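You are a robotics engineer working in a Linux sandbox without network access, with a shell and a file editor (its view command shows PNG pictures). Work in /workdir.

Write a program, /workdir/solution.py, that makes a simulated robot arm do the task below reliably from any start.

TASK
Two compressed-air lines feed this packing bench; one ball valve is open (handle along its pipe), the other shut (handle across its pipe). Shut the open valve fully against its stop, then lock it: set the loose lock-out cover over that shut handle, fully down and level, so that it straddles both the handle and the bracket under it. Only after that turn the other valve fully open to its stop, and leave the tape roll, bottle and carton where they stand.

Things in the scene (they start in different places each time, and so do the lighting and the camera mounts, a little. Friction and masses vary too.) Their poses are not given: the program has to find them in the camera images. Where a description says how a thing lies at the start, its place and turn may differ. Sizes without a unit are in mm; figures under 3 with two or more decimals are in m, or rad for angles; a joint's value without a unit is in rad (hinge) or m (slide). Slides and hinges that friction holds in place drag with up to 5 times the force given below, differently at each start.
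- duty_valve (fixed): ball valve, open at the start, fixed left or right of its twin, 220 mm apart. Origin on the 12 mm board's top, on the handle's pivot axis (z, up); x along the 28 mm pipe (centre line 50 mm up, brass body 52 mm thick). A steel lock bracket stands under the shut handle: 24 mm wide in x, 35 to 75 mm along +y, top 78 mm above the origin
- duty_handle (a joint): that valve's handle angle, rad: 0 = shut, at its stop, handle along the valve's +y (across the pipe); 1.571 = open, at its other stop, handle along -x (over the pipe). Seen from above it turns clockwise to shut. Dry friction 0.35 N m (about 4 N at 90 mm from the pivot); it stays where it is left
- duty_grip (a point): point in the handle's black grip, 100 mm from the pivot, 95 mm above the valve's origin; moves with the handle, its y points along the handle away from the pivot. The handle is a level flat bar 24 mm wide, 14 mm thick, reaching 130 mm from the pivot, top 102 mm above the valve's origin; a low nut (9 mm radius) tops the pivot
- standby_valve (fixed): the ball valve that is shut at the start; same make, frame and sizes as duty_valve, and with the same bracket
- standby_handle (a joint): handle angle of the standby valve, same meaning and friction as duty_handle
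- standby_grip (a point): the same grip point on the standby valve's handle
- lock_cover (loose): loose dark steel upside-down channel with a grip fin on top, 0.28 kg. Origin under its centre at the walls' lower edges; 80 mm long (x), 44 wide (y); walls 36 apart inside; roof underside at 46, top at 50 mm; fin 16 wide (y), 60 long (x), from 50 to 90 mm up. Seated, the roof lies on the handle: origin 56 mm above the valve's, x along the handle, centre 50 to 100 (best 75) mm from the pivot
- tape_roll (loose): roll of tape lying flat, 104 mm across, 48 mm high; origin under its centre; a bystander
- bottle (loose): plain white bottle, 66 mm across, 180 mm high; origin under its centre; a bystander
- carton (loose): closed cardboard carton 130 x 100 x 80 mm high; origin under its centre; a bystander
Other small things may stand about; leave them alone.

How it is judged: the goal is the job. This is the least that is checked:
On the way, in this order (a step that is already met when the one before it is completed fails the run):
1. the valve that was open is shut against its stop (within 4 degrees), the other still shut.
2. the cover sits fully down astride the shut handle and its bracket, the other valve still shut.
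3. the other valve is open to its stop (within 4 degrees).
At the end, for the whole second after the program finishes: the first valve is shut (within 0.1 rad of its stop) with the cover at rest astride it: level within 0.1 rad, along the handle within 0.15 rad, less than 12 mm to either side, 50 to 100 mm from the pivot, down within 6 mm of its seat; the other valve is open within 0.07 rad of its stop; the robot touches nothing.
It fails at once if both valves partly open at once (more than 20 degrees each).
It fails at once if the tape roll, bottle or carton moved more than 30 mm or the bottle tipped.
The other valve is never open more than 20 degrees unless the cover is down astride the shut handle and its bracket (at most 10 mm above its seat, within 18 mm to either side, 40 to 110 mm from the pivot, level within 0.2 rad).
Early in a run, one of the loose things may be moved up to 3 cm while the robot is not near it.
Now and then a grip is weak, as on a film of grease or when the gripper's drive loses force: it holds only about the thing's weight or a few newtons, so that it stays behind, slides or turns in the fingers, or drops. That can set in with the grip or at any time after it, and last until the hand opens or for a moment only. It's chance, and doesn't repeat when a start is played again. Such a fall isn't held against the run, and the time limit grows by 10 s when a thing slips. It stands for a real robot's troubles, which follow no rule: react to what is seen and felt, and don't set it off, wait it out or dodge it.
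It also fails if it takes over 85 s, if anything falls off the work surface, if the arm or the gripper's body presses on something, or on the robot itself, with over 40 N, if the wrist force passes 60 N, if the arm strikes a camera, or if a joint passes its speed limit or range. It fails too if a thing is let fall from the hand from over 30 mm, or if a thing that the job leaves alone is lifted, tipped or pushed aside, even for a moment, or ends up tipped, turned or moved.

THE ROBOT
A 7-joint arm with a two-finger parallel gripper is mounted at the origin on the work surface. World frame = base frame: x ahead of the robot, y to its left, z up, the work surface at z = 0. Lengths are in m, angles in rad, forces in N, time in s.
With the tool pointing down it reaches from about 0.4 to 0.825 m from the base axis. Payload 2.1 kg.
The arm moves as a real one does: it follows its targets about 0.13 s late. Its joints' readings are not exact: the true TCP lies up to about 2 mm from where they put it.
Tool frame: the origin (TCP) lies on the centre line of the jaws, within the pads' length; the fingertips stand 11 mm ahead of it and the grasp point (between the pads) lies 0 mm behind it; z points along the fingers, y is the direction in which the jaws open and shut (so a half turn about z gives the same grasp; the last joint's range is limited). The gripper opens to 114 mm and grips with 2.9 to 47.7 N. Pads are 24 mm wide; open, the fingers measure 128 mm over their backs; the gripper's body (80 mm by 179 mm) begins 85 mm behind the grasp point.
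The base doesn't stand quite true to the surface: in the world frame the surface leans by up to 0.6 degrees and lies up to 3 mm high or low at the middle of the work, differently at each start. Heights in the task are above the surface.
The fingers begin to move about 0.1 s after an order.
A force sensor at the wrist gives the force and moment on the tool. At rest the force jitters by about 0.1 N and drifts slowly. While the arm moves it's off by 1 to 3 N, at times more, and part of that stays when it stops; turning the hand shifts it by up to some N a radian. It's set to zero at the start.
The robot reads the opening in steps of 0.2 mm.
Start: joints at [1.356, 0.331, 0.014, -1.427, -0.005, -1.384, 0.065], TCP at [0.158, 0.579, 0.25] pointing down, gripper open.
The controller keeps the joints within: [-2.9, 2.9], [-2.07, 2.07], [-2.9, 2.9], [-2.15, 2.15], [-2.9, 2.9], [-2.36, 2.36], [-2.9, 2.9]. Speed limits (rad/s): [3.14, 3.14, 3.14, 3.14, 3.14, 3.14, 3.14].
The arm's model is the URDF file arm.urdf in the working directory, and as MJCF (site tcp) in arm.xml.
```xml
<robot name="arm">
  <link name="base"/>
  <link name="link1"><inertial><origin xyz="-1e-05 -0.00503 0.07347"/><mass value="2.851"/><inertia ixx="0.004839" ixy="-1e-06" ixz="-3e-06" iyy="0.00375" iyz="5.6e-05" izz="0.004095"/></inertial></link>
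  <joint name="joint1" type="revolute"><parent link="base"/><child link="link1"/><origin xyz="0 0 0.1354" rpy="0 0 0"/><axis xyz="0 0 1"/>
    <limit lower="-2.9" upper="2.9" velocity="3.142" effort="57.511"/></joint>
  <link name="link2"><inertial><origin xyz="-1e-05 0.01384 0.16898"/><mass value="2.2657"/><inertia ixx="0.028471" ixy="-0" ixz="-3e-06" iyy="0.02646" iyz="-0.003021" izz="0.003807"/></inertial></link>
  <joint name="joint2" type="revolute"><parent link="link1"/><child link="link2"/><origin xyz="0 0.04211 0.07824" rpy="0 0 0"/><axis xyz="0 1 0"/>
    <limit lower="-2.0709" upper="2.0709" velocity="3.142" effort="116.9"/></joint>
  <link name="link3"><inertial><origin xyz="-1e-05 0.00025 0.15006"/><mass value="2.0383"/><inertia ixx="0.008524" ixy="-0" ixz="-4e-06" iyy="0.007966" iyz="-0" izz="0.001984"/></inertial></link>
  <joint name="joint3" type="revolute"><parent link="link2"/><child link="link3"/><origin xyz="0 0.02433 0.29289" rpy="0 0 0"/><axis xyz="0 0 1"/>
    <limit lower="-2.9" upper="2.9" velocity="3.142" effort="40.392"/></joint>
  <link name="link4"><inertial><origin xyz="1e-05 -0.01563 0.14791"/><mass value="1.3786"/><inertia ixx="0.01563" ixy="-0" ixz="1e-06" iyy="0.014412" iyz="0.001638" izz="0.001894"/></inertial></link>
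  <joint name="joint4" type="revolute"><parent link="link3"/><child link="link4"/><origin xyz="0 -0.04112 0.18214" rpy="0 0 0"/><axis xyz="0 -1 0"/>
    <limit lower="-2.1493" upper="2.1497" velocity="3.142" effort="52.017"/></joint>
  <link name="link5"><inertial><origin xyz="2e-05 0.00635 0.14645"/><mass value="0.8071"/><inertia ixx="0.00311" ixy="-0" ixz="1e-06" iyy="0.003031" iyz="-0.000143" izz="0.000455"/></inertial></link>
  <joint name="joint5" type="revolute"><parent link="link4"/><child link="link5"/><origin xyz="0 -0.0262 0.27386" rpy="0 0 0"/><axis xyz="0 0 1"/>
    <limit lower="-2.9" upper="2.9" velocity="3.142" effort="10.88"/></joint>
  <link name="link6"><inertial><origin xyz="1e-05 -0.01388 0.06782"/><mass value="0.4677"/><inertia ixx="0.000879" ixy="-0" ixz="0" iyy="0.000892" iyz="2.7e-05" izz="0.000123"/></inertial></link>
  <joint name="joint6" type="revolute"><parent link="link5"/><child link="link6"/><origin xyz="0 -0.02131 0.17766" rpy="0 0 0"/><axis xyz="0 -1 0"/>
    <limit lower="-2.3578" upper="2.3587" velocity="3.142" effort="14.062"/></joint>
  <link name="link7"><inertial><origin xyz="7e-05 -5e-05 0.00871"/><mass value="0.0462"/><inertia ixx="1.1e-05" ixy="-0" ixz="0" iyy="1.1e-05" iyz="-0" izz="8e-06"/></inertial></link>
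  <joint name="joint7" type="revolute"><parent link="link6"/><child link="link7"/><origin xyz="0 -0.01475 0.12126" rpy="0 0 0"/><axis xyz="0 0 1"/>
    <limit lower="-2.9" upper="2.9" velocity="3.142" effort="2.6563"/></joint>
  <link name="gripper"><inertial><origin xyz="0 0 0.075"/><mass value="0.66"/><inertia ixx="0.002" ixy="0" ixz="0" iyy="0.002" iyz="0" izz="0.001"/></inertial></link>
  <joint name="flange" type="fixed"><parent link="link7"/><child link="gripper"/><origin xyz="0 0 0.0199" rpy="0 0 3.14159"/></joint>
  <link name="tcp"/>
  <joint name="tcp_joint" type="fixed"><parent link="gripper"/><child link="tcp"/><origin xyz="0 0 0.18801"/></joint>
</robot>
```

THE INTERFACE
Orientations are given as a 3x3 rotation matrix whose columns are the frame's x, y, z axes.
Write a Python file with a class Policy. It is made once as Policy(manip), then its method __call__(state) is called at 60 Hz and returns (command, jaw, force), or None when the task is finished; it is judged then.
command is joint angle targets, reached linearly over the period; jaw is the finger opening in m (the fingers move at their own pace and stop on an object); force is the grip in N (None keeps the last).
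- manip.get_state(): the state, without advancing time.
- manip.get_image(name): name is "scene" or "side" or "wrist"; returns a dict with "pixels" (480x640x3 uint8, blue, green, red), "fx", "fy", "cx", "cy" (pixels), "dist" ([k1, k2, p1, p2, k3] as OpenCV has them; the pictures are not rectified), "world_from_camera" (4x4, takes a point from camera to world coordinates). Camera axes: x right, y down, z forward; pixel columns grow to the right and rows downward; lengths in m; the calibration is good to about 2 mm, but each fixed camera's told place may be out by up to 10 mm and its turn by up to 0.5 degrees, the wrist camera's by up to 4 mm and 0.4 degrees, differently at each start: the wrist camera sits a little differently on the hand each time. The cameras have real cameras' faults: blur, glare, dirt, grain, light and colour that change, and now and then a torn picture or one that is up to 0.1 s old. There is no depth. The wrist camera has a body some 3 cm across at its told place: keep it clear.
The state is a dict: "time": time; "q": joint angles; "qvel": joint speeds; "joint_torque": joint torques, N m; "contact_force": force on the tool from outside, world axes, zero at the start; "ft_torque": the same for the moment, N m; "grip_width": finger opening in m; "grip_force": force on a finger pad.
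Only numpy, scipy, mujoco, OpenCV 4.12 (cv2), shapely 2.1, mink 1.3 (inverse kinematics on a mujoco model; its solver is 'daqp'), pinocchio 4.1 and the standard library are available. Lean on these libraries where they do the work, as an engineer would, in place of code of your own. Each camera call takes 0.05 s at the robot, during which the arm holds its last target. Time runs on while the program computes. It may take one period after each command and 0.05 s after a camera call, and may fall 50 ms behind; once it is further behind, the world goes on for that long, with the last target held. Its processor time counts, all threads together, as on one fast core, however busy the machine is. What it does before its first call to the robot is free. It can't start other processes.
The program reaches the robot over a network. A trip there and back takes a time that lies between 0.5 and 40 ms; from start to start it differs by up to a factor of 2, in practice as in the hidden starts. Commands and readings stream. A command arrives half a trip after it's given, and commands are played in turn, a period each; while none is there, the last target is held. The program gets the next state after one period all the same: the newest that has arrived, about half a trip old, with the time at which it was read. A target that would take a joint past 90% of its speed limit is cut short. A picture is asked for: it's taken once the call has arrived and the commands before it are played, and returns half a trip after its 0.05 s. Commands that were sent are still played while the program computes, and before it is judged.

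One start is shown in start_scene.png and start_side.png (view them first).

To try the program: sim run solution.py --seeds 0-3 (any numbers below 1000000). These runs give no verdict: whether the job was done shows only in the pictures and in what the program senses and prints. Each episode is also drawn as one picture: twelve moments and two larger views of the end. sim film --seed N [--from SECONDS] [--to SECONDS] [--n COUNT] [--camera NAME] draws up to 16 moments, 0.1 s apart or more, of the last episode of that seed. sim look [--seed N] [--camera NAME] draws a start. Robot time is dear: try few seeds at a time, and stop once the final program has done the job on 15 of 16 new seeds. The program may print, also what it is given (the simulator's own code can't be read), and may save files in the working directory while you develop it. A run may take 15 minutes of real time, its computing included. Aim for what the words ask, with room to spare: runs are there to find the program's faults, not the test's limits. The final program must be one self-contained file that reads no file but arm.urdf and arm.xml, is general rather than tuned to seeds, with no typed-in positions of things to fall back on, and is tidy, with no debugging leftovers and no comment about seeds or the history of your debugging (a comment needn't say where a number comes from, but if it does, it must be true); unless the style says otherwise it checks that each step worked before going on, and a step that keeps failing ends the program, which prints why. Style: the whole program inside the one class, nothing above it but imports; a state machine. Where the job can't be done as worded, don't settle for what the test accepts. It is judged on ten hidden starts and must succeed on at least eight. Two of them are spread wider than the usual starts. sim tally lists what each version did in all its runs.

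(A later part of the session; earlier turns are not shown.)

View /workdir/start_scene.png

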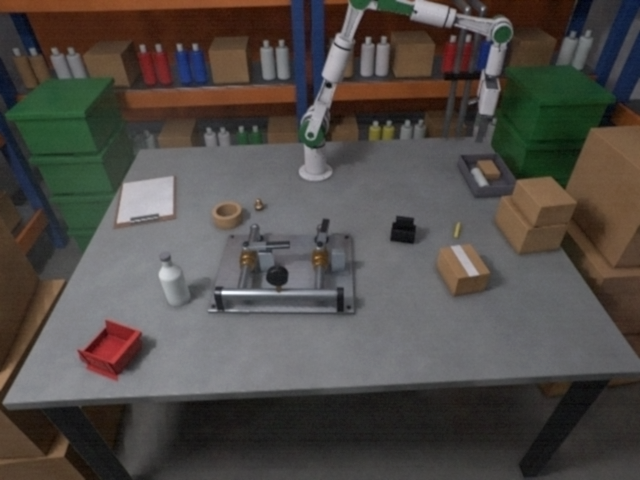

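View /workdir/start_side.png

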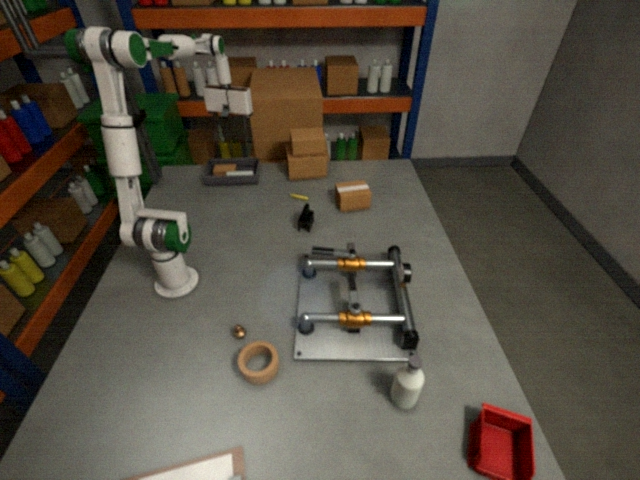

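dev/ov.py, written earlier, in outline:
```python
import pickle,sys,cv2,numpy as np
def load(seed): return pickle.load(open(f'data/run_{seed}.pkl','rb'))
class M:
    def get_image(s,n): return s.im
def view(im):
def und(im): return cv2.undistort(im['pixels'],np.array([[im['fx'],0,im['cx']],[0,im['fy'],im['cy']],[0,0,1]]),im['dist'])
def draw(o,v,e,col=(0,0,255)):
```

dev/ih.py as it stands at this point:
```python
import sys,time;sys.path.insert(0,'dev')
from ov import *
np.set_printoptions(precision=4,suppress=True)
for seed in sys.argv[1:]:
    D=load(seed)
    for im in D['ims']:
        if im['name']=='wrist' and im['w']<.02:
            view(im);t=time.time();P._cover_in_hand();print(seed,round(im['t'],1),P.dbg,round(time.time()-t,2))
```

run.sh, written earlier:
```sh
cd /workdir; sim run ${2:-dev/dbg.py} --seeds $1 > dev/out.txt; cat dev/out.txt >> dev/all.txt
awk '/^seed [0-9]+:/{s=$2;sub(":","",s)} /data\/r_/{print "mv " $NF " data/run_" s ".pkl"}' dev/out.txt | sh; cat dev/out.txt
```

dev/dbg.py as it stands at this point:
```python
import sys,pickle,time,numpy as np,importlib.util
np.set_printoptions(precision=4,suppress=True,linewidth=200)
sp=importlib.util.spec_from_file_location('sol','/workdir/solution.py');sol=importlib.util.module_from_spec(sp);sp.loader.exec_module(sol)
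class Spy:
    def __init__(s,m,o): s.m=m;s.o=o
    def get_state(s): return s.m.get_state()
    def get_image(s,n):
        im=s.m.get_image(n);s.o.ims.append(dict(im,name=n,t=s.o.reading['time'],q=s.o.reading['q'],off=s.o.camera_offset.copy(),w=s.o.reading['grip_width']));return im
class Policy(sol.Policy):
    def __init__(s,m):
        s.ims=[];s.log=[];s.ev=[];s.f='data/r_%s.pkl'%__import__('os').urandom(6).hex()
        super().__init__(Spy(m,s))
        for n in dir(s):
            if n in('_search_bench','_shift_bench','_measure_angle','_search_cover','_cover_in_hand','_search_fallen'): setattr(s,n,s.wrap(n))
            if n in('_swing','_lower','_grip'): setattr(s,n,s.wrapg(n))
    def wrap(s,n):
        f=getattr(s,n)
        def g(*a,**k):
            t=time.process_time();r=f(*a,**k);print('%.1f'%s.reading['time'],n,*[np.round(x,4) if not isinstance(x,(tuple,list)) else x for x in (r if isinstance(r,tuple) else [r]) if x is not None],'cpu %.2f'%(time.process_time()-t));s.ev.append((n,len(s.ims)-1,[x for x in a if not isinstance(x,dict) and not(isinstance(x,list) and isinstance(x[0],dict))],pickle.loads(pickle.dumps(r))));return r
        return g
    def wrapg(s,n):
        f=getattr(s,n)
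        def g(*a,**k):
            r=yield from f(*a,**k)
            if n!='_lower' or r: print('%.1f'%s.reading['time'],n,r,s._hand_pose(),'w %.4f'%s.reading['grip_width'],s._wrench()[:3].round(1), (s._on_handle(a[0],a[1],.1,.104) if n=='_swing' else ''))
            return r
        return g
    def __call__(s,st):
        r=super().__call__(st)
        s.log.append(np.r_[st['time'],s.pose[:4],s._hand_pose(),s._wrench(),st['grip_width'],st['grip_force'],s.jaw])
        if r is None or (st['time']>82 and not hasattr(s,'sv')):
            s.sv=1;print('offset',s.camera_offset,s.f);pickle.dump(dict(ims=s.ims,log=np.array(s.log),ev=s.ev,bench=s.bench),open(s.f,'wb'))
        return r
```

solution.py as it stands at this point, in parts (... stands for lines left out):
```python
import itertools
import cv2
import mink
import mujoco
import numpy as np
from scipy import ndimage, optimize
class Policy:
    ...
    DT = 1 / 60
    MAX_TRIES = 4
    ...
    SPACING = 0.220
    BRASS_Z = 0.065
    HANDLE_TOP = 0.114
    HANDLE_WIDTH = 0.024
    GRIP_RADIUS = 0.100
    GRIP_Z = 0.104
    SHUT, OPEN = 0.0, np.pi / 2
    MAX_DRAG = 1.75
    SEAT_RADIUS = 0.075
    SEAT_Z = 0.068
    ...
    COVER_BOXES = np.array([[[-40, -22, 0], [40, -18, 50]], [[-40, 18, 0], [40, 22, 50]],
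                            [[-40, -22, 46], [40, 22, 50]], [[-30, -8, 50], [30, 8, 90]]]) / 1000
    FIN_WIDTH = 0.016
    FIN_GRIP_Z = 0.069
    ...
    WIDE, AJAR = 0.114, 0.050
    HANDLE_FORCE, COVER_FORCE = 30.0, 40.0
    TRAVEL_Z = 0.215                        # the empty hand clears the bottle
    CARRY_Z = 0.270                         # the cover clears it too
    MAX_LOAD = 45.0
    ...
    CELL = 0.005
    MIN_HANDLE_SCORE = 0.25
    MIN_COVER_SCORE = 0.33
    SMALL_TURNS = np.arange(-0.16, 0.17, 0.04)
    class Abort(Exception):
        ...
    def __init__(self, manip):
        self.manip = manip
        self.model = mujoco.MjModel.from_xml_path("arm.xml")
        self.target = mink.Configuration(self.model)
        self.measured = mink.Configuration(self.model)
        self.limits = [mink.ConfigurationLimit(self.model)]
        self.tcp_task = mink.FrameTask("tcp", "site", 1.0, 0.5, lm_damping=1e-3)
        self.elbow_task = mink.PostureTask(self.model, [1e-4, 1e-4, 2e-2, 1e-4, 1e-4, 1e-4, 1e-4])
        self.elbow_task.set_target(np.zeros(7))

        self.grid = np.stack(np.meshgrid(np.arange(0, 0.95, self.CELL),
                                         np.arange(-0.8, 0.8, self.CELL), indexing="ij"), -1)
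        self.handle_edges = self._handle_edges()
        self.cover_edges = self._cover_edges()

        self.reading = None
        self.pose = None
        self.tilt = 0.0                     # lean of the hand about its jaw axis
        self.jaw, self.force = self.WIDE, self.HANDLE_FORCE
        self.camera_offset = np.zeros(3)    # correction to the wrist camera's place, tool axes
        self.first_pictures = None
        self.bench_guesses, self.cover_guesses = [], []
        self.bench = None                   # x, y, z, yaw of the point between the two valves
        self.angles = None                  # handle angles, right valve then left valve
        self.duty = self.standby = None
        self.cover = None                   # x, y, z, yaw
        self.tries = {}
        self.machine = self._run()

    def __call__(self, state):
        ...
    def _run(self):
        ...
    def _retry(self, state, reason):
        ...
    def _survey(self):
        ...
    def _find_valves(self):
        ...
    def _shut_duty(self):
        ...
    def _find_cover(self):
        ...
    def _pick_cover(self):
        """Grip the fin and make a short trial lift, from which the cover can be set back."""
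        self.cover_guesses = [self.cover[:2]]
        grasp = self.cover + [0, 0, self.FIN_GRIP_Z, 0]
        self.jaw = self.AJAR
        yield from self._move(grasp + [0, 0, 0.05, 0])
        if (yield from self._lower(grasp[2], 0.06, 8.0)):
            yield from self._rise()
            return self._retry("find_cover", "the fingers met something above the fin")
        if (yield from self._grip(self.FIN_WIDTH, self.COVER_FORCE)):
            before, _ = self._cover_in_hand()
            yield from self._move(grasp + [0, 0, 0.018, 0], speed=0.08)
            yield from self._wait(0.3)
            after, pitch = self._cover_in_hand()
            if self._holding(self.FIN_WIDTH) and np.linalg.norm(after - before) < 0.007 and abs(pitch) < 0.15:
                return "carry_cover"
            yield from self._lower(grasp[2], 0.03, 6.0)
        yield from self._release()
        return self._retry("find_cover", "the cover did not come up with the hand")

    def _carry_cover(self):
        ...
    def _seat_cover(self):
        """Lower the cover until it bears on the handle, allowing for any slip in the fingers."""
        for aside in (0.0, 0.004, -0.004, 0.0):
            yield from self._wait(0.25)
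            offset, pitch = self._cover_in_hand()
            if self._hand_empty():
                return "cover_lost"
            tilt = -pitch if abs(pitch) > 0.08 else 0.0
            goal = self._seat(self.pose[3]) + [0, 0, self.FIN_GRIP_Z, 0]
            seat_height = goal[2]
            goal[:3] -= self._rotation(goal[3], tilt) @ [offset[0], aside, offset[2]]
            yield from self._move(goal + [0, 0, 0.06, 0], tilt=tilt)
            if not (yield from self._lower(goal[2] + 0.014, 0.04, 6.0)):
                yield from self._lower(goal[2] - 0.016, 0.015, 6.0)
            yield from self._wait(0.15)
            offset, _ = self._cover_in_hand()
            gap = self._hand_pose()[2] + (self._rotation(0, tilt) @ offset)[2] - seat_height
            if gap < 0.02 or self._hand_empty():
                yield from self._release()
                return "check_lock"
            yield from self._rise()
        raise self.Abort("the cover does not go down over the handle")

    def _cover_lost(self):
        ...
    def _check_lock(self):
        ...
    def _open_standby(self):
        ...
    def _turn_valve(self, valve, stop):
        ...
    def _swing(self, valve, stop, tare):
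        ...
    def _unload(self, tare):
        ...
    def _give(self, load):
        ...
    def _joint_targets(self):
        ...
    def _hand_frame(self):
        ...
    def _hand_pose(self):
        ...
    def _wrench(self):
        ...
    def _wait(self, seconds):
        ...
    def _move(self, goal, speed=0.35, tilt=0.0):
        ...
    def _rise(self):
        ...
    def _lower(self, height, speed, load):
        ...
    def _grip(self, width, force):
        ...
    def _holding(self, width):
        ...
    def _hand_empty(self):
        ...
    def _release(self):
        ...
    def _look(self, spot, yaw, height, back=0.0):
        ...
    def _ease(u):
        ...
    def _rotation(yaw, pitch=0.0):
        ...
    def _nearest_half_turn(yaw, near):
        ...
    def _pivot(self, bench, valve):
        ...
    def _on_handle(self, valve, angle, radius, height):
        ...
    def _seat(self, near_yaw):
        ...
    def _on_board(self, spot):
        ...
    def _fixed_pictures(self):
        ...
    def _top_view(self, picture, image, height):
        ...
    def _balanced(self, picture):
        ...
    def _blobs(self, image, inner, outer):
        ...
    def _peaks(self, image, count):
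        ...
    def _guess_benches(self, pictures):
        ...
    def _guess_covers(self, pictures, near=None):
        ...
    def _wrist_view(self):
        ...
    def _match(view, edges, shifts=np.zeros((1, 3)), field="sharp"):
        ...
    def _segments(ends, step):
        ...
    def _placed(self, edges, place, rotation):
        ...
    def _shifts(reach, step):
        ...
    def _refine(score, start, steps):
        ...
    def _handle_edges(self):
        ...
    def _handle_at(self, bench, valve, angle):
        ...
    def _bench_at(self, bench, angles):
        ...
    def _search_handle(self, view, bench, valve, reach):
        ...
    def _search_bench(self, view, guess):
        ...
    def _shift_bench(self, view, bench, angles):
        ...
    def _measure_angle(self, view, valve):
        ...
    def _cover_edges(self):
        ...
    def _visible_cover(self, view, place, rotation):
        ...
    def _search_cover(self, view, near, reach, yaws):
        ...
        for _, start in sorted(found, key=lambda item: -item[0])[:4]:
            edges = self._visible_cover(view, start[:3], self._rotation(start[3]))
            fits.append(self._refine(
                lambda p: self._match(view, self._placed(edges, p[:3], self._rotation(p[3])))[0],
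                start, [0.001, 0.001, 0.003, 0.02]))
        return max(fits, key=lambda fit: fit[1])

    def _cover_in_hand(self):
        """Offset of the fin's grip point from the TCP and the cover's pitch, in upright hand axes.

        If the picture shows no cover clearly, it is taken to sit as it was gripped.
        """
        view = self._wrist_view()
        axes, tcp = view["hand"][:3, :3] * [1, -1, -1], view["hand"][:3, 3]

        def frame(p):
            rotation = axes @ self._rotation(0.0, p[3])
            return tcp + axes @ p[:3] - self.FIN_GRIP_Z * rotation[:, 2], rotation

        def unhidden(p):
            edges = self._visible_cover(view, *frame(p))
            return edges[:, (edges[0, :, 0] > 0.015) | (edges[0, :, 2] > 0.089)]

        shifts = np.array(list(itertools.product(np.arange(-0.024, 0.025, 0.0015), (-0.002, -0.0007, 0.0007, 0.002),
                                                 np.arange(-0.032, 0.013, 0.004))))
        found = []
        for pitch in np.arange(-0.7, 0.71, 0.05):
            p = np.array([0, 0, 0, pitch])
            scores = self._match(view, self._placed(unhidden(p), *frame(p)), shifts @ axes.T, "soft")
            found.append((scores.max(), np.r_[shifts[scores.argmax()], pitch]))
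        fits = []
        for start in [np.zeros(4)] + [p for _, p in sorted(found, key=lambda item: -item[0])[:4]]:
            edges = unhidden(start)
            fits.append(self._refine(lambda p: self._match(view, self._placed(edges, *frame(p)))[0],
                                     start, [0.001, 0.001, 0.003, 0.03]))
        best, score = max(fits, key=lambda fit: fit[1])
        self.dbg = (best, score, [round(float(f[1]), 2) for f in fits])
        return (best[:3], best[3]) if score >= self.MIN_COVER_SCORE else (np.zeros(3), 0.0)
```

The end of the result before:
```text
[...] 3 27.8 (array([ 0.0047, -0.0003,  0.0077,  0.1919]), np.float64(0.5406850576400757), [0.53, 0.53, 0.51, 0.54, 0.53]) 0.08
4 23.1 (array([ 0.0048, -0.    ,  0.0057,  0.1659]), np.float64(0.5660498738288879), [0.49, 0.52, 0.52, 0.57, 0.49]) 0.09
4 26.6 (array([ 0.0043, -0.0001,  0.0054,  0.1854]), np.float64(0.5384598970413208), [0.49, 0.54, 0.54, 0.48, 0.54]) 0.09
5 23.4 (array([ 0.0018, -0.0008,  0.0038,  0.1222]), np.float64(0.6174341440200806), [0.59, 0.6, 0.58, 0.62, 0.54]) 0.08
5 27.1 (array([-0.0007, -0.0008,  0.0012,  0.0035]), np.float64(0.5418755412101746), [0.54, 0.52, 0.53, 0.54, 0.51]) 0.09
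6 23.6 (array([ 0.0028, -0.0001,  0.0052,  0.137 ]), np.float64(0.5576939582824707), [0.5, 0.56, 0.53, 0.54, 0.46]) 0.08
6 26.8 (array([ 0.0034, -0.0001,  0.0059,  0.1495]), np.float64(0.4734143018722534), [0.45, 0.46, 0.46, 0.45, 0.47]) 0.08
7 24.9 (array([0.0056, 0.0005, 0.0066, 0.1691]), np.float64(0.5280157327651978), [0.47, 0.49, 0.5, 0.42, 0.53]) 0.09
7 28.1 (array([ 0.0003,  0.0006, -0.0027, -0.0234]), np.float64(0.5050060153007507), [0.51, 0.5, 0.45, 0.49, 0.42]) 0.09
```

```bash
cd /workdir; cat > dev/ih2.py <<'E'
import sys,time;sys.path.insert(0,'dev')
from ov import *
out=[]
for seed in sys.argv[1:]:
    D=load(seed)
    im=[im for im in D['ims'] if im['name']=='wrist' and im['w']<.02][-1]
    v=view(im);P._cover_in_hand();axes,tcp=v['hand'][:3,:3]*[1,-1,-1],v['hand'][:3,3]
    for p in (None,np.zeros(4),P.dbg[0]):
        o=cv2.resize((255*(und(im)/255)**.6).astype('u1')[130:410,210:370],None,fx=3,fy=3,interpolation=cv2.INTER_CUBIC)
        if p is not None:
            R=axes@P._rotation(0.,p[3]);pl=tcp+axes@p[:3]-.069*R[:,2]
            w=dict(v,focal=v['focal']*3,centre=(v['centre']-[210,130])*3+1)
            draw(o,w,P._placed(P._visible_cover(v,pl,R),pl,R))
        out.append(o)
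sheet(out,3,sc=1)
E
python3 dev/ih2.py 2 3
```

View /workdir/m.png

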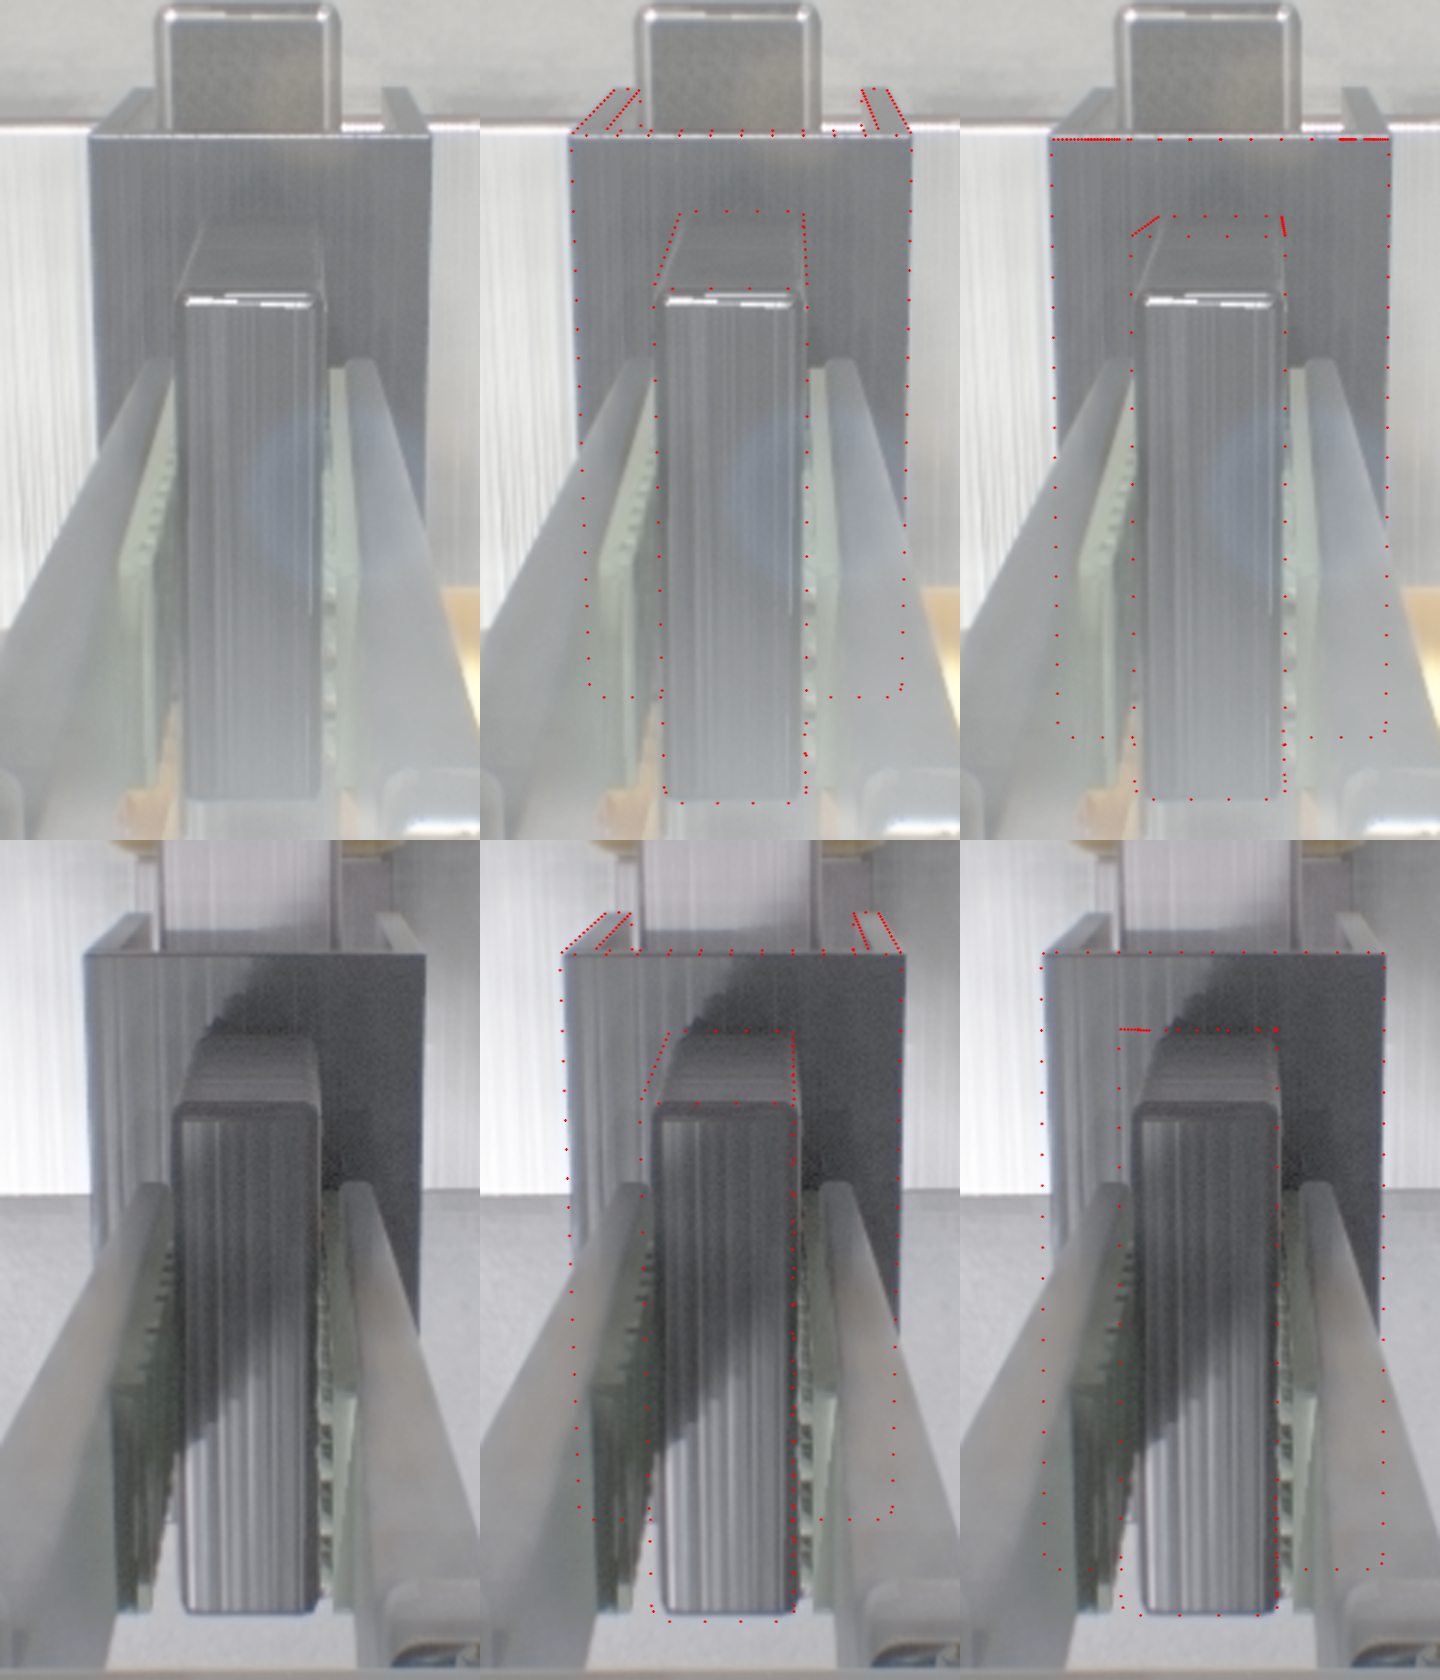

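```bash
cd /workdir; python3 - <<'E'
s=open('solution.py').read()
i=s.index("    def _cover_in_hand(")
s=s[:i]+'''    def _held_edges(self):
        """Those edges of a held cover that show past the fingers; the crosswise ones count double."""
        lines = [[(30, -7, 90), (30, 7, 90)], [(-30, -7, 90), (-30, 7, 90)]] * 4
        lines += [[(40, -22, 50), (40, 22, 50)]] * 2
        for side in (-1, 1):
            lines += [[(-30, side * 8, 90), (30, side * 8, 90)]]
            lines += [[(10, side * 22, 50), (40, side * 22, 50)]] * 2
        edges = self._segments(np.array(lines) / 1000, 0.003)
        edges[0, :, 2] -= self.FIN_GRIP_Z
        return edges

    def _cover_in_hand(self):
        """Offset of the fin's grip point from the TCP and the cover's pitch, in upright hand axes.

        The cover is taken to sit as it was gripped unless another pose fits clearly better.
        """
        view = self._wrist_view()
        axes, tcp = view["hand"][:3, :3] * [1, -1, -1], view["hand"][:3, 3]

        def edges(p):
            return self._placed(self.held_edges, tcp + axes @ p[:3], axes @ self._rotation(0.0, p[3]))

        def fit(pitches, along, up):
            shifts = np.array(list(itertools.product(along, np.arange(-0.003, 0.0031, 0.001), up)))
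            found = []
            for pitch in pitches:
                scores = self._match(view, edges(np.array([0, 0, 0, pitch])), shifts @ axes.T, "soft")
                found.append((scores.max(), np.r_[shifts[scores.argmax()], pitch]))
            return max((self._refine(lambda p: self._match(view, edges(p))[0], start, [5e-4, 5e-4, 0.002, 0.02])
                        for _, start in sorted(found, key=lambda item: -item[0])[:3]), key=lambda item: item[1])

        gripped, gripped_score = fit([0.0], np.arange(-0.004, 0.0041, 0.001), np.arange(-0.006, 0.0061, 0.002))
        slipped, score = fit(np.arange(-0.7, 0.71, 0.04), np.arange(-0.024, 0.025, 0.0012),
                             np.arange(-0.032, 0.013, 0.004))
        self.dbg = (gripped, round(float(gripped_score), 2), slipped, round(float(score), 2))
        if score > max(gripped_score + 0.08, self.MIN_COVER_SCORE):
            return slipped[:3], slipped[3]
        return np.zeros(3), 0.0
'''
s=s.replace("        self.cover_edges = self._cover_edges()\n","        self.cover_edges = self._cover_edges()\n        self.held_edges = self._held_edges()\n")
open('solution.py','w').write(s)
E
python3 dev/ih.py 0 2 3 4 5 6 7
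```

```text
0 24.5 (array([ 0.001 ,  0.0003, -0.0056,  0.0043]), 0.68, array([ 0.0005,  0.0003, -0.0061, -0.0309]), 0.69) 0.14
0 27.6 (array([ 0.001 ,  0.0002, -0.0055,  0.0032]), 0.68, array([ 0.0012,  0.0002, -0.0047,  0.0049]), 0.68) 0.15
2 22.9 (array([-0.0009,  0.0002, -0.0016, -0.0124]), 0.8, array([0.0001, 0.0001, 0.    , 0.0418]), 0.74) 0.15
2 26.4 (array([-0.0007,  0.0003, -0.0013,  0.0002]), 0.74, array([ 0.    ,  0.0002, -0.0003, -0.0168]), 0.73) 0.15
3 24.4 (array([ 0.0001, -0.0004, -0.0011, -0.0028]), 0.8, array([ 0.0001, -0.0005, -0.0011, -0.0016]), 0.8) 0.15
3 27.8 (array([ 0.0001, -0.0005, -0.0009, -0.0061]), 0.77, array([ 0.    , -0.0005, -0.0012, -0.0066]), 0.77) 0.15
4 23.1 (array([ 0.0011, -0.    , -0.0017,  0.0023]), 0.74, array([ 0.0002,  0.    , -0.0031, -0.0489]), 0.74) 0.15
4 26.6 (array([ 0.0005, -0.    , -0.0024,  0.0102]), 0.66, array([-0.0001,  0.0001, -0.0035, -0.0353]), 0.66) 0.15
5 23.4 (array([-0.0004, -0.0008,  0.0016,  0.0103]), 0.72, array([-0.    , -0.0007,  0.0037,  0.0148]), 0.69) 0.16
5 27.1 (array([-0.0008, -0.0007, -0.0001, -0.0015]), 0.68, array([-0.0005, -0.0008,  0.0019,  0.0038]), 0.7) 0.16
6 23.6 (array([ 0.0002, -0.    ,  0.0008,  0.0168]), 0.72, array([ 0.0002, -0.    ,  0.0009,  0.017 ]), 0.72) 0.17
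6 26.8 (array([ 0.0003,  0.    ,  0.0004, -0.0005]), 0.67, array([0.0003, 0.    , 0.0004, 0.    ]), 0.67) 0.16
7 24.9 (array([ 0.0019,  0.0008, -0.0007,  0.0052]), 0.7, array([ 0.0011,  0.0008, -0.0019, -0.0446]), 0.73) 0.16
7 28.1 (array([ 0.0013,  0.0008, -0.0013,  0.0068]), 0.63, array([ 0.0006,  0.0008, -0.0027, -0.0358]), 0.67) 0.15
```

```bash
cd /workdir; python3 - <<'E'
s=open('solution.py').read()
s=s.replace("            before, _ = self._cover_in_hand()\n","").replace("after, pitch = self._cover_in_hand()","offset, pitch = self._cover_in_hand()").replace("np.linalg.norm(after - before) < 0.007","np.linalg.norm(offset) < 0.01")
open('solution.py','w').write(s)
s=open('dev/dbg.py').read()
s=s.replace("'cpu %.2f'%(time.process_time()-t))","s.__dict__.pop('dbg',''))")
open('dev/dbg.py','w').write(s)
E
cat > dev/sum.sh <<'E'
grep -E "^seed.*(ran|fail|end)|peaks|going to|Giving|Done|Error|Traceback|slip" /workdir/dev/out.txt | sed 's/(forces smoothed.*limit)//'
E
sh dev/run.sh 8-17 >/dev/null; sh dev/sum.sh; grep -E "_search|_shift|_measure|_in_hand" dev/out.txt | cut -c1-200
```

```text
seed 8: ran (41.93 s, 0.82 s of it while the program computed)
  peaks : {'wrist_N': 15.76, 'joint_speed': 0.5}
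    Done: first valve shut and locked, second valve open.
seed 9: ran (41.34 s, 0.81 s of it while the program computed)
  peaks : {'wrist_N': 14.98, 'joint_speed': 0.49}
    Done: first valve shut and locked, second valve open.
seed 10: ran (42.78 s, 0.87 s of it while the program computed)
  peaks : {'wrist_N': 15.97, 'joint_speed': 0.5}
    Done: first valve shut and locked, second valve open.
seed 11: ran (45.3 s, 0.85 s of it while the program computed)
  peaks : {'wrist_N': 17.51, 'joint_speed': 0.61}
    Done: first valve shut and locked, second valve open.
seed 12: ran (41.03 s, 0.88 s of it while the program computed)
  peaks : {'wrist_N': 16.23, 'joint_speed': 0.5}
    Done: first valve shut and locked, second valve open.
seed 13: ran (41.96 s, 0.84 s of it while the program computed)
  peaks : {'wrist_N': 11.37, 'joint_speed': 0.5}
    Done: first valve shut and locked, second valve open.
seed 14: ran (41.33 s, 0.86 s of it while the program computed)
  peaks : {'wrist_N': 16.55, 'joint_speed': 0.51}
    Done: first valve shut and locked, second valve open.
seed 15: ran (42.93 s, 0.84 s of it while the program computed)
  peaks : {'wrist_N': 10.65, 'joint_speed': 0.63}
    Done: first valve shut and locked, second valve open.
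seed 16: ran (42.21 s, 0.81 s of it while the program computed)
  peaks : {'wrist_N': 15.26, 'joint_speed': 0.52}
    Done: first valve shut and locked, second valve open.
seed 17: ran (42.63 s, 0.85 s of it while the program computed)
  peaks : {'wrist_N': 12.2, 'joint_speed': 0.62}
    Done: first valve shut and locked, second valve open.
    4.7 _search_bench [ 0.5884  0.0762 -0.003   0.097 ] [1.353  0.0489] 0.3774 
    4.7 _shift_bench [ 0.5895  0.0758 -0.0012] 0.3692 
    13.9 _measure_angle -0.0067 0.6404 
    16.4 _search_cover [ 0.4345  0.3918 -0.0041  2.5444] 0.5938 
    18.3 _search_cover [ 0.4355  0.3923 -0.0021 -0.599 ] 0.7182 
    21.2 _cover_in_hand [0. 0. 0.] 0.0 (array([-0.0007,  0.0011, -0.0004,  0.0016]), 0.72, array([-0.0012,  0.0011, -0.0013, -0.0376]), 0.75)
    24.9 _cover_in_hand [0. 0. 0.] 0.0 (array([-0.0006,  0.0011, -0.0003,  0.0033]), 0.79, array([-0.0006,  0.0011, -0.0003,  0.004 ]), 0.79)
    28.1 _cover_in_hand [0. 0. 0.] 0.0 (array([-0.0007,  0.0011, -0.0004, -0.0043]), 0.81, array([-0.0013,  0.0011, -0.0013, -0.0457]), 0.79)
    29.9 _search_cover [ 0.5941  0.0421  0.065  -1.4792] 0.7302 
    40.6 _measure_angle 1.5729 0.6717 
    5.0 _search_bench [ 0.5352 -0.1055 -0.0029  0.0941] [1.5328 0.0835] 0.4111 
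    5.0 _shift_bench [ 0.5355 -0.1022 -0.0001] 0.4432 
    14.6 _measure_angle -0.0138 0.5691 
    17.0 _search_cover [0.369  0.2555 0.0009 2.6087] 0.5493 
    18.7 _search_cover [ 0.3687  0.256   0.0006 -0.531 ] 0.4811 
    21.6 _cover_in_hand [0. 0. 0.] 0.0 (array([-0.002 ,  0.0002, -0.0033,  0.0001]), 0.61, array([-0.0024,  0.0002, -0.004 , -0.0592]), 0.64)
    25.4 _cover_in_hand [0. 0. 0.] 0.0 (array([-0.0014, -0.    , -0.0027, -0.0007]), 0.73, array([-0.0021,  0.    , -0.0037, -0.0422]), 0.7)
    28.4 _cover_in_hand [0. 0. 0.] 0.0 (array([-0.0016, -0.    , -0.0027, -0.0083]), 0.66, array([-0.0017, -0.    , -0.0032, -0.0101]), 0.66)
    30.2 _search_cover [ 0.5374 -0.1386  0.0663 -1.481 ] 0.6688 
    40.0 _measure_angle 1.5685 0.597 
    4.8 _search_bench [ 0.5979 -0.0055 -0.0035 -0.1049] [0.0663 1.4954] 0.5185 
    4.8 _shift_bench [ 0.5954 -0.0104 -0.0031] 0.5192 
    14.4 _measure_angle 0.0146 0.6559 
    16.9 _search_cover [ 0.388   0.2232 -0.0056  1.0137] 0.5594 
    18.1 _search_cover [ 0.3882  0.2247 -0.0022  1.0205] 0.5308 
    21.0 _cover_in_hand [0. 0. 0.] 0.0 (array([ 0.0014, -0.0011,  0.0011, -0.0056]), 0.64, array([ 0.0007, -0.0011,  0.0001, -0.0474]), 0.65)
    24.1 _cover_in_hand [0. 0. 0.] 0.0 (array([ 0.0012, -0.0008,  0.0005,  0.0033]), 0.68, array([ 0.0006, -0.0008, -0.0004, -0.0321]), 0.7)
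    27.4 _cover_in_hand [0. 0. 0.] 0.0 (array([ 0.0009, -0.0008,  0.0003,  0.0057]), 0.67, array([ 0.0001, -0.0008, -0.001 , -0.0324]), 0.7)
    29.2 _search_cover [0.6198 0.1748 0.0633 1.4692] 0.6105 
    41.4 _measure_angle 1.5704 0.5292 
    5.2 _search_bench [ 0.6692 -0.0897 -0.0109 -0.1262] [ 1.3756 -0.0063] 0.4416 
    5.2 _shift_bench [ 0.6752 -0.0919 -0.0044] 0.415 
    14.7 _measure_angle -0.0144 0.7089 
    17.5 _search_cover [ 0.3621  0.416  -0.011   1.8777] 0.5587 
    19.2 _search_cover [ 0.3615  0.4168 -0.0088  1.8808] 0.6397 
    22.0 _cover_in_hand [0. 0. 0.] 0.0 (array([ 0.0018,  0.0008, -0.0001,  0.0138]), 0.74, array([ 0.0016,  0.0008, -0.0009,  0.0064]), 0.74)
    26.7 _cover_in_hand [0. 0. 0.] 0.0 (array([ 0.0018,  0.001 , -0.0003,  0.0139]), 0.69, array([ 0.0017,  0.001 , -0.0008,  0.0129]), 0.7)
    29.9 _cover_in_hand [0. 0. 0.] 0.0 (array([ 0.0015,  0.0009, -0.0012,  0.0082]), 0.65, array([ 0.0009,  0.001 , -0.0019, -0.0358]), 0.67)
    31.6 _search_cover [ 0.6685 -0.1227  0.0587  1.4455] 0.6367 
    43.9 _measure_angle 1.5642 0.6658 
    4.9 _search_bench [ 0.5423 -0.0622 -0.0039 -0.0928] [0.0346 1.3547] 0.4529 
    4.9 _shift_bench [ 0.5392 -0.0631 -0.0079] 0.5483 
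    14.6 _measure_angle 0.004 0.5716 
    17.0 _search_cover [ 0.4809  0.2355 -0.0012  2.2209] 0.5842 
    19.0 _search_cover [ 0.4801  0.2356  0.0005 -0.907 ] 0.6647 
    21.8 _cover_in_hand [0. 0. 0.] 0.0 (array([-0.0008, -0.0021, -0.0003, -0.0027]), 0.69, array([-0.0015, -0.002 , -0.0014, -0.0443]), 0.7)
    24.6 _cover_in_hand [0. 0. 0.] 0.0 (array([-0.0016, -0.0019, -0.0017, -0.0172]), 0.76, array([-0.0023, -0.0019, -0.0027, -0.0591]), 0.79)
    27.6 _cover_in_hand [0. 0. 0.] 0.0 (array([-0.0018, -0.002 , -0.0019, -0.0059]), 0.78, array([-0.0025, -0.0019, -0.003 , -0.0547]), 0.81)
    29.4 _search_cover [ 0.5577  0.1208  0.0682 -1.6644] 0.6349 
    39.7 _measure_angle 1.5855 0.6555 
    5.0 _search_bench [ 0.6786 -0.0004 -0.0005 -0.0684] [0.0697 1.4422] 0.4268 
    5.0 _shift_bench [ 0.6804  0.0046 -0.0008] 0.519 
    14.4 _measure_angle 0.0115 0.6205 
    16.9 _search_cover [0.4788 0.2739 0.0003 0.7924] 0.5955 
    17.9 _search_cover [0.4786 0.2741 0.0003 0.7956] 0.6158 
    20.7 _cover_in_hand [0. 0. 0.] 0.0 (array([-0.0001,  0.0011, -0.    ,  0.0066]), 0.69, array([-0.0008,  0.0012, -0.0013, -0.035 ]), 0.73)
    23.7 _cover_in_hand [0. 0. 0.] 0.0 (array([-0.0013,  0.001 , -0.0023, -0.0106]), 0.8, array([-0.0019,  0.0011, -0.0035, -0.0451]), 0.78)
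    27.1 _cover_in_hand [0. 0. 0.] 0.0 (array([-0.0013,  0.001 , -0.0021,  0.0134]), 0.7, array([-0.0004,  0.0011, -0.0009, -0.0116]), 0.73)
    28.9 _search_cover [0.6899 0.1867 0.0649 1.4996] 0.5543 
    40.6 _measure_angle 1.5696 0.6214 
    5.0 _search_bench [ 0.695   0.0231 -0.0014  0.117 ] [1.499  0.0454] 0.3876 
    5.0 _shift_bench [ 0.6969  0.0224 -0.0008] 0.4191 
    14.7 _measure_angle 0.0013 0.6674 
    16.5 _search_cover [ 0.4038 -0.2904  0.0006  1.7533] 0.7299 
    17.9 _search_cover [ 0.4027 -0.2909 -0.0004 -1.3868] 0.6141 
    20.8 _cover_in_hand [0. 0. 0.] 0.0 (array([-0.001 , -0.0007, -0.0006, -0.0099]), 0.71, array([-0.0016, -0.0007, -0.0015, -0.051 ]), 0.76)
    24.6 _cover_in_hand [0. 0. 0.] 0.0 (array([-0.001 , -0.0007, -0.0014, -0.0055]), 0.78, array([-0.0016, -0.0006, -0.0022, -0.0453]), 0.84)
    27.9 _cover_in_hand [0. 0. 0.] 0.0 (array([-0.0006, -0.0007, -0.0007, -0.0128]), 0.71, array([-0.0013, -0.0007, -0.0016, -0.0539]), 0.77)
    29.7 _search_cover [ 0.6996 -0.0108  0.0671 -1.4571] 0.6635 
    40.0 _measure_angle 1.5655 0.6593 
    5.1 _search_bench [ 0.5744 -0.1062 -0.0033 -0.13  ] [ 1.5631 -0.0025] 0.4385 
    5.1 _shift_bench [ 0.5699 -0.1107 -0.0017] 0.426 
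    14.5 _measure_angle -0.0046 0.618 
    17.1 _search_cover [0.4241 0.2842 0.0012 0.2638] 0.7098 
    18.1 _search_cover [ 0.4242  0.2839 -0.0003  0.2609] 0.6054 
    21.0 _cover_in_hand [0. 0. 0.] 0.0 (array([ 0.0009, -0.0008, -0.0001,  0.0049]), 0.75, array([ 0.0002, -0.0008, -0.0012, -0.0377]), 0.78)
    24.9 _cover_in_hand [0. 0. 0.] 0.0 (array([ 0.0003, -0.0008, -0.001 ,  0.0048]), 0.69, array([ 0.0005, -0.0008, -0.0008,  0.011 ]), 0.69)
    28.3 _cover_in_hand [0. 0. 0.] 0.0 (array([ 0.0005, -0.0007, -0.0007,  0.0116]), 0.61, array([ 0.0004, -0.0006, -0.0009,  0.0087]), 0.61)
    30.1 _search_cover [ 0.5707 -0.1467  0.0631  1.4398] 0.5104 
    41.6 _measure_angle 1.5697 0.6118 
    4.6 _search_bench [ 0.4952  0.0214  0.0002 -0.0421] [0.0831 1.4733] 0.5349 
    4.6 _shift_bench [0.4965 0.0172 0.0021] 0.4953 
    14.3 _measure_angle 0.002 0.6246 
    16.8 _search_cover [0.5735 0.3601 0.0037 2.1277] 0.6092 
    18.9 _search_cover [ 0.5728  0.3615 -0.0002  2.1329] 0.6215 
    21.8 _cover_in_hand [0. 0. 0.] 0.0 (array([ 0.002 , -0.0006,  0.    ,  0.0098]), 0.78, array([ 0.0021, -0.0006,  0.0006,  0.011 ]), 0.78)
    24.6 _cover_in_hand [0. 0. 0.] 0.0 (array([ 0.002 , -0.0008,  0.0005,  0.0058]), 0.72, array([ 0.0013, -0.0007, -0.0006, -0.0371]), 0.71)
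    27.8 _cover_in_hand [0. 0. 0.] 0.0 (array([ 0.0018, -0.0008,  0.0004,  0.0173]), 0.63, array([ 0.0009, -0.0007, -0.0011, -0.0297]), 0.64)
    29.6 _search_cover [0.5073 0.2054 0.0706 1.521 ] 0.5015 
    40.9 _measure_angle 1.5853 0.6364 
    4.9 _search_bench [ 0.6177 -0.0126  0.0007 -0.0289] [1.5721 0.0721] 0.4128 
    4.9 _shift_bench [ 0.6144 -0.0085  0.0023] 0.3879 
    14.6 _measure_angle -0.0056 0.5195 
    17.1 _search_cover [0.4051 0.274  0.0017 0.0477] 0.5654 
    18.4 _search_cover [0.4051 0.2753 0.0028 0.0465] 0.5988 
    21.2 _cover_in_hand [0. 0. 0.] 0.0 (array([-0.0006,  0.0007, -0.0003, -0.008 ]), 0.78, array([-0.0006,  0.0007, -0.0003, -0.0082]), 0.77)
    24.9 _cover_in_hand [0. 0. 0.] 0.0 (array([-0.0003,  0.0006, -0.0002,  0.0098]), 0.72, array([-0.0016,  0.0006, -0.0027, -0.0548]), 0.71)
    28.2 _cover_in_hand [0. 0. 0.] 0.0 (array([-0.0005,  0.0008, -0.0005, -0.0012]), 0.72, array([-0.001 ,  0.0007, -0.0011, -0.0336]), 0.78)
    30.0 _search_cover [ 0.6128 -0.0484  0.0689  1.5352] 0.6093 
    41.3 _measure_angle 1.5679 0.5546
```

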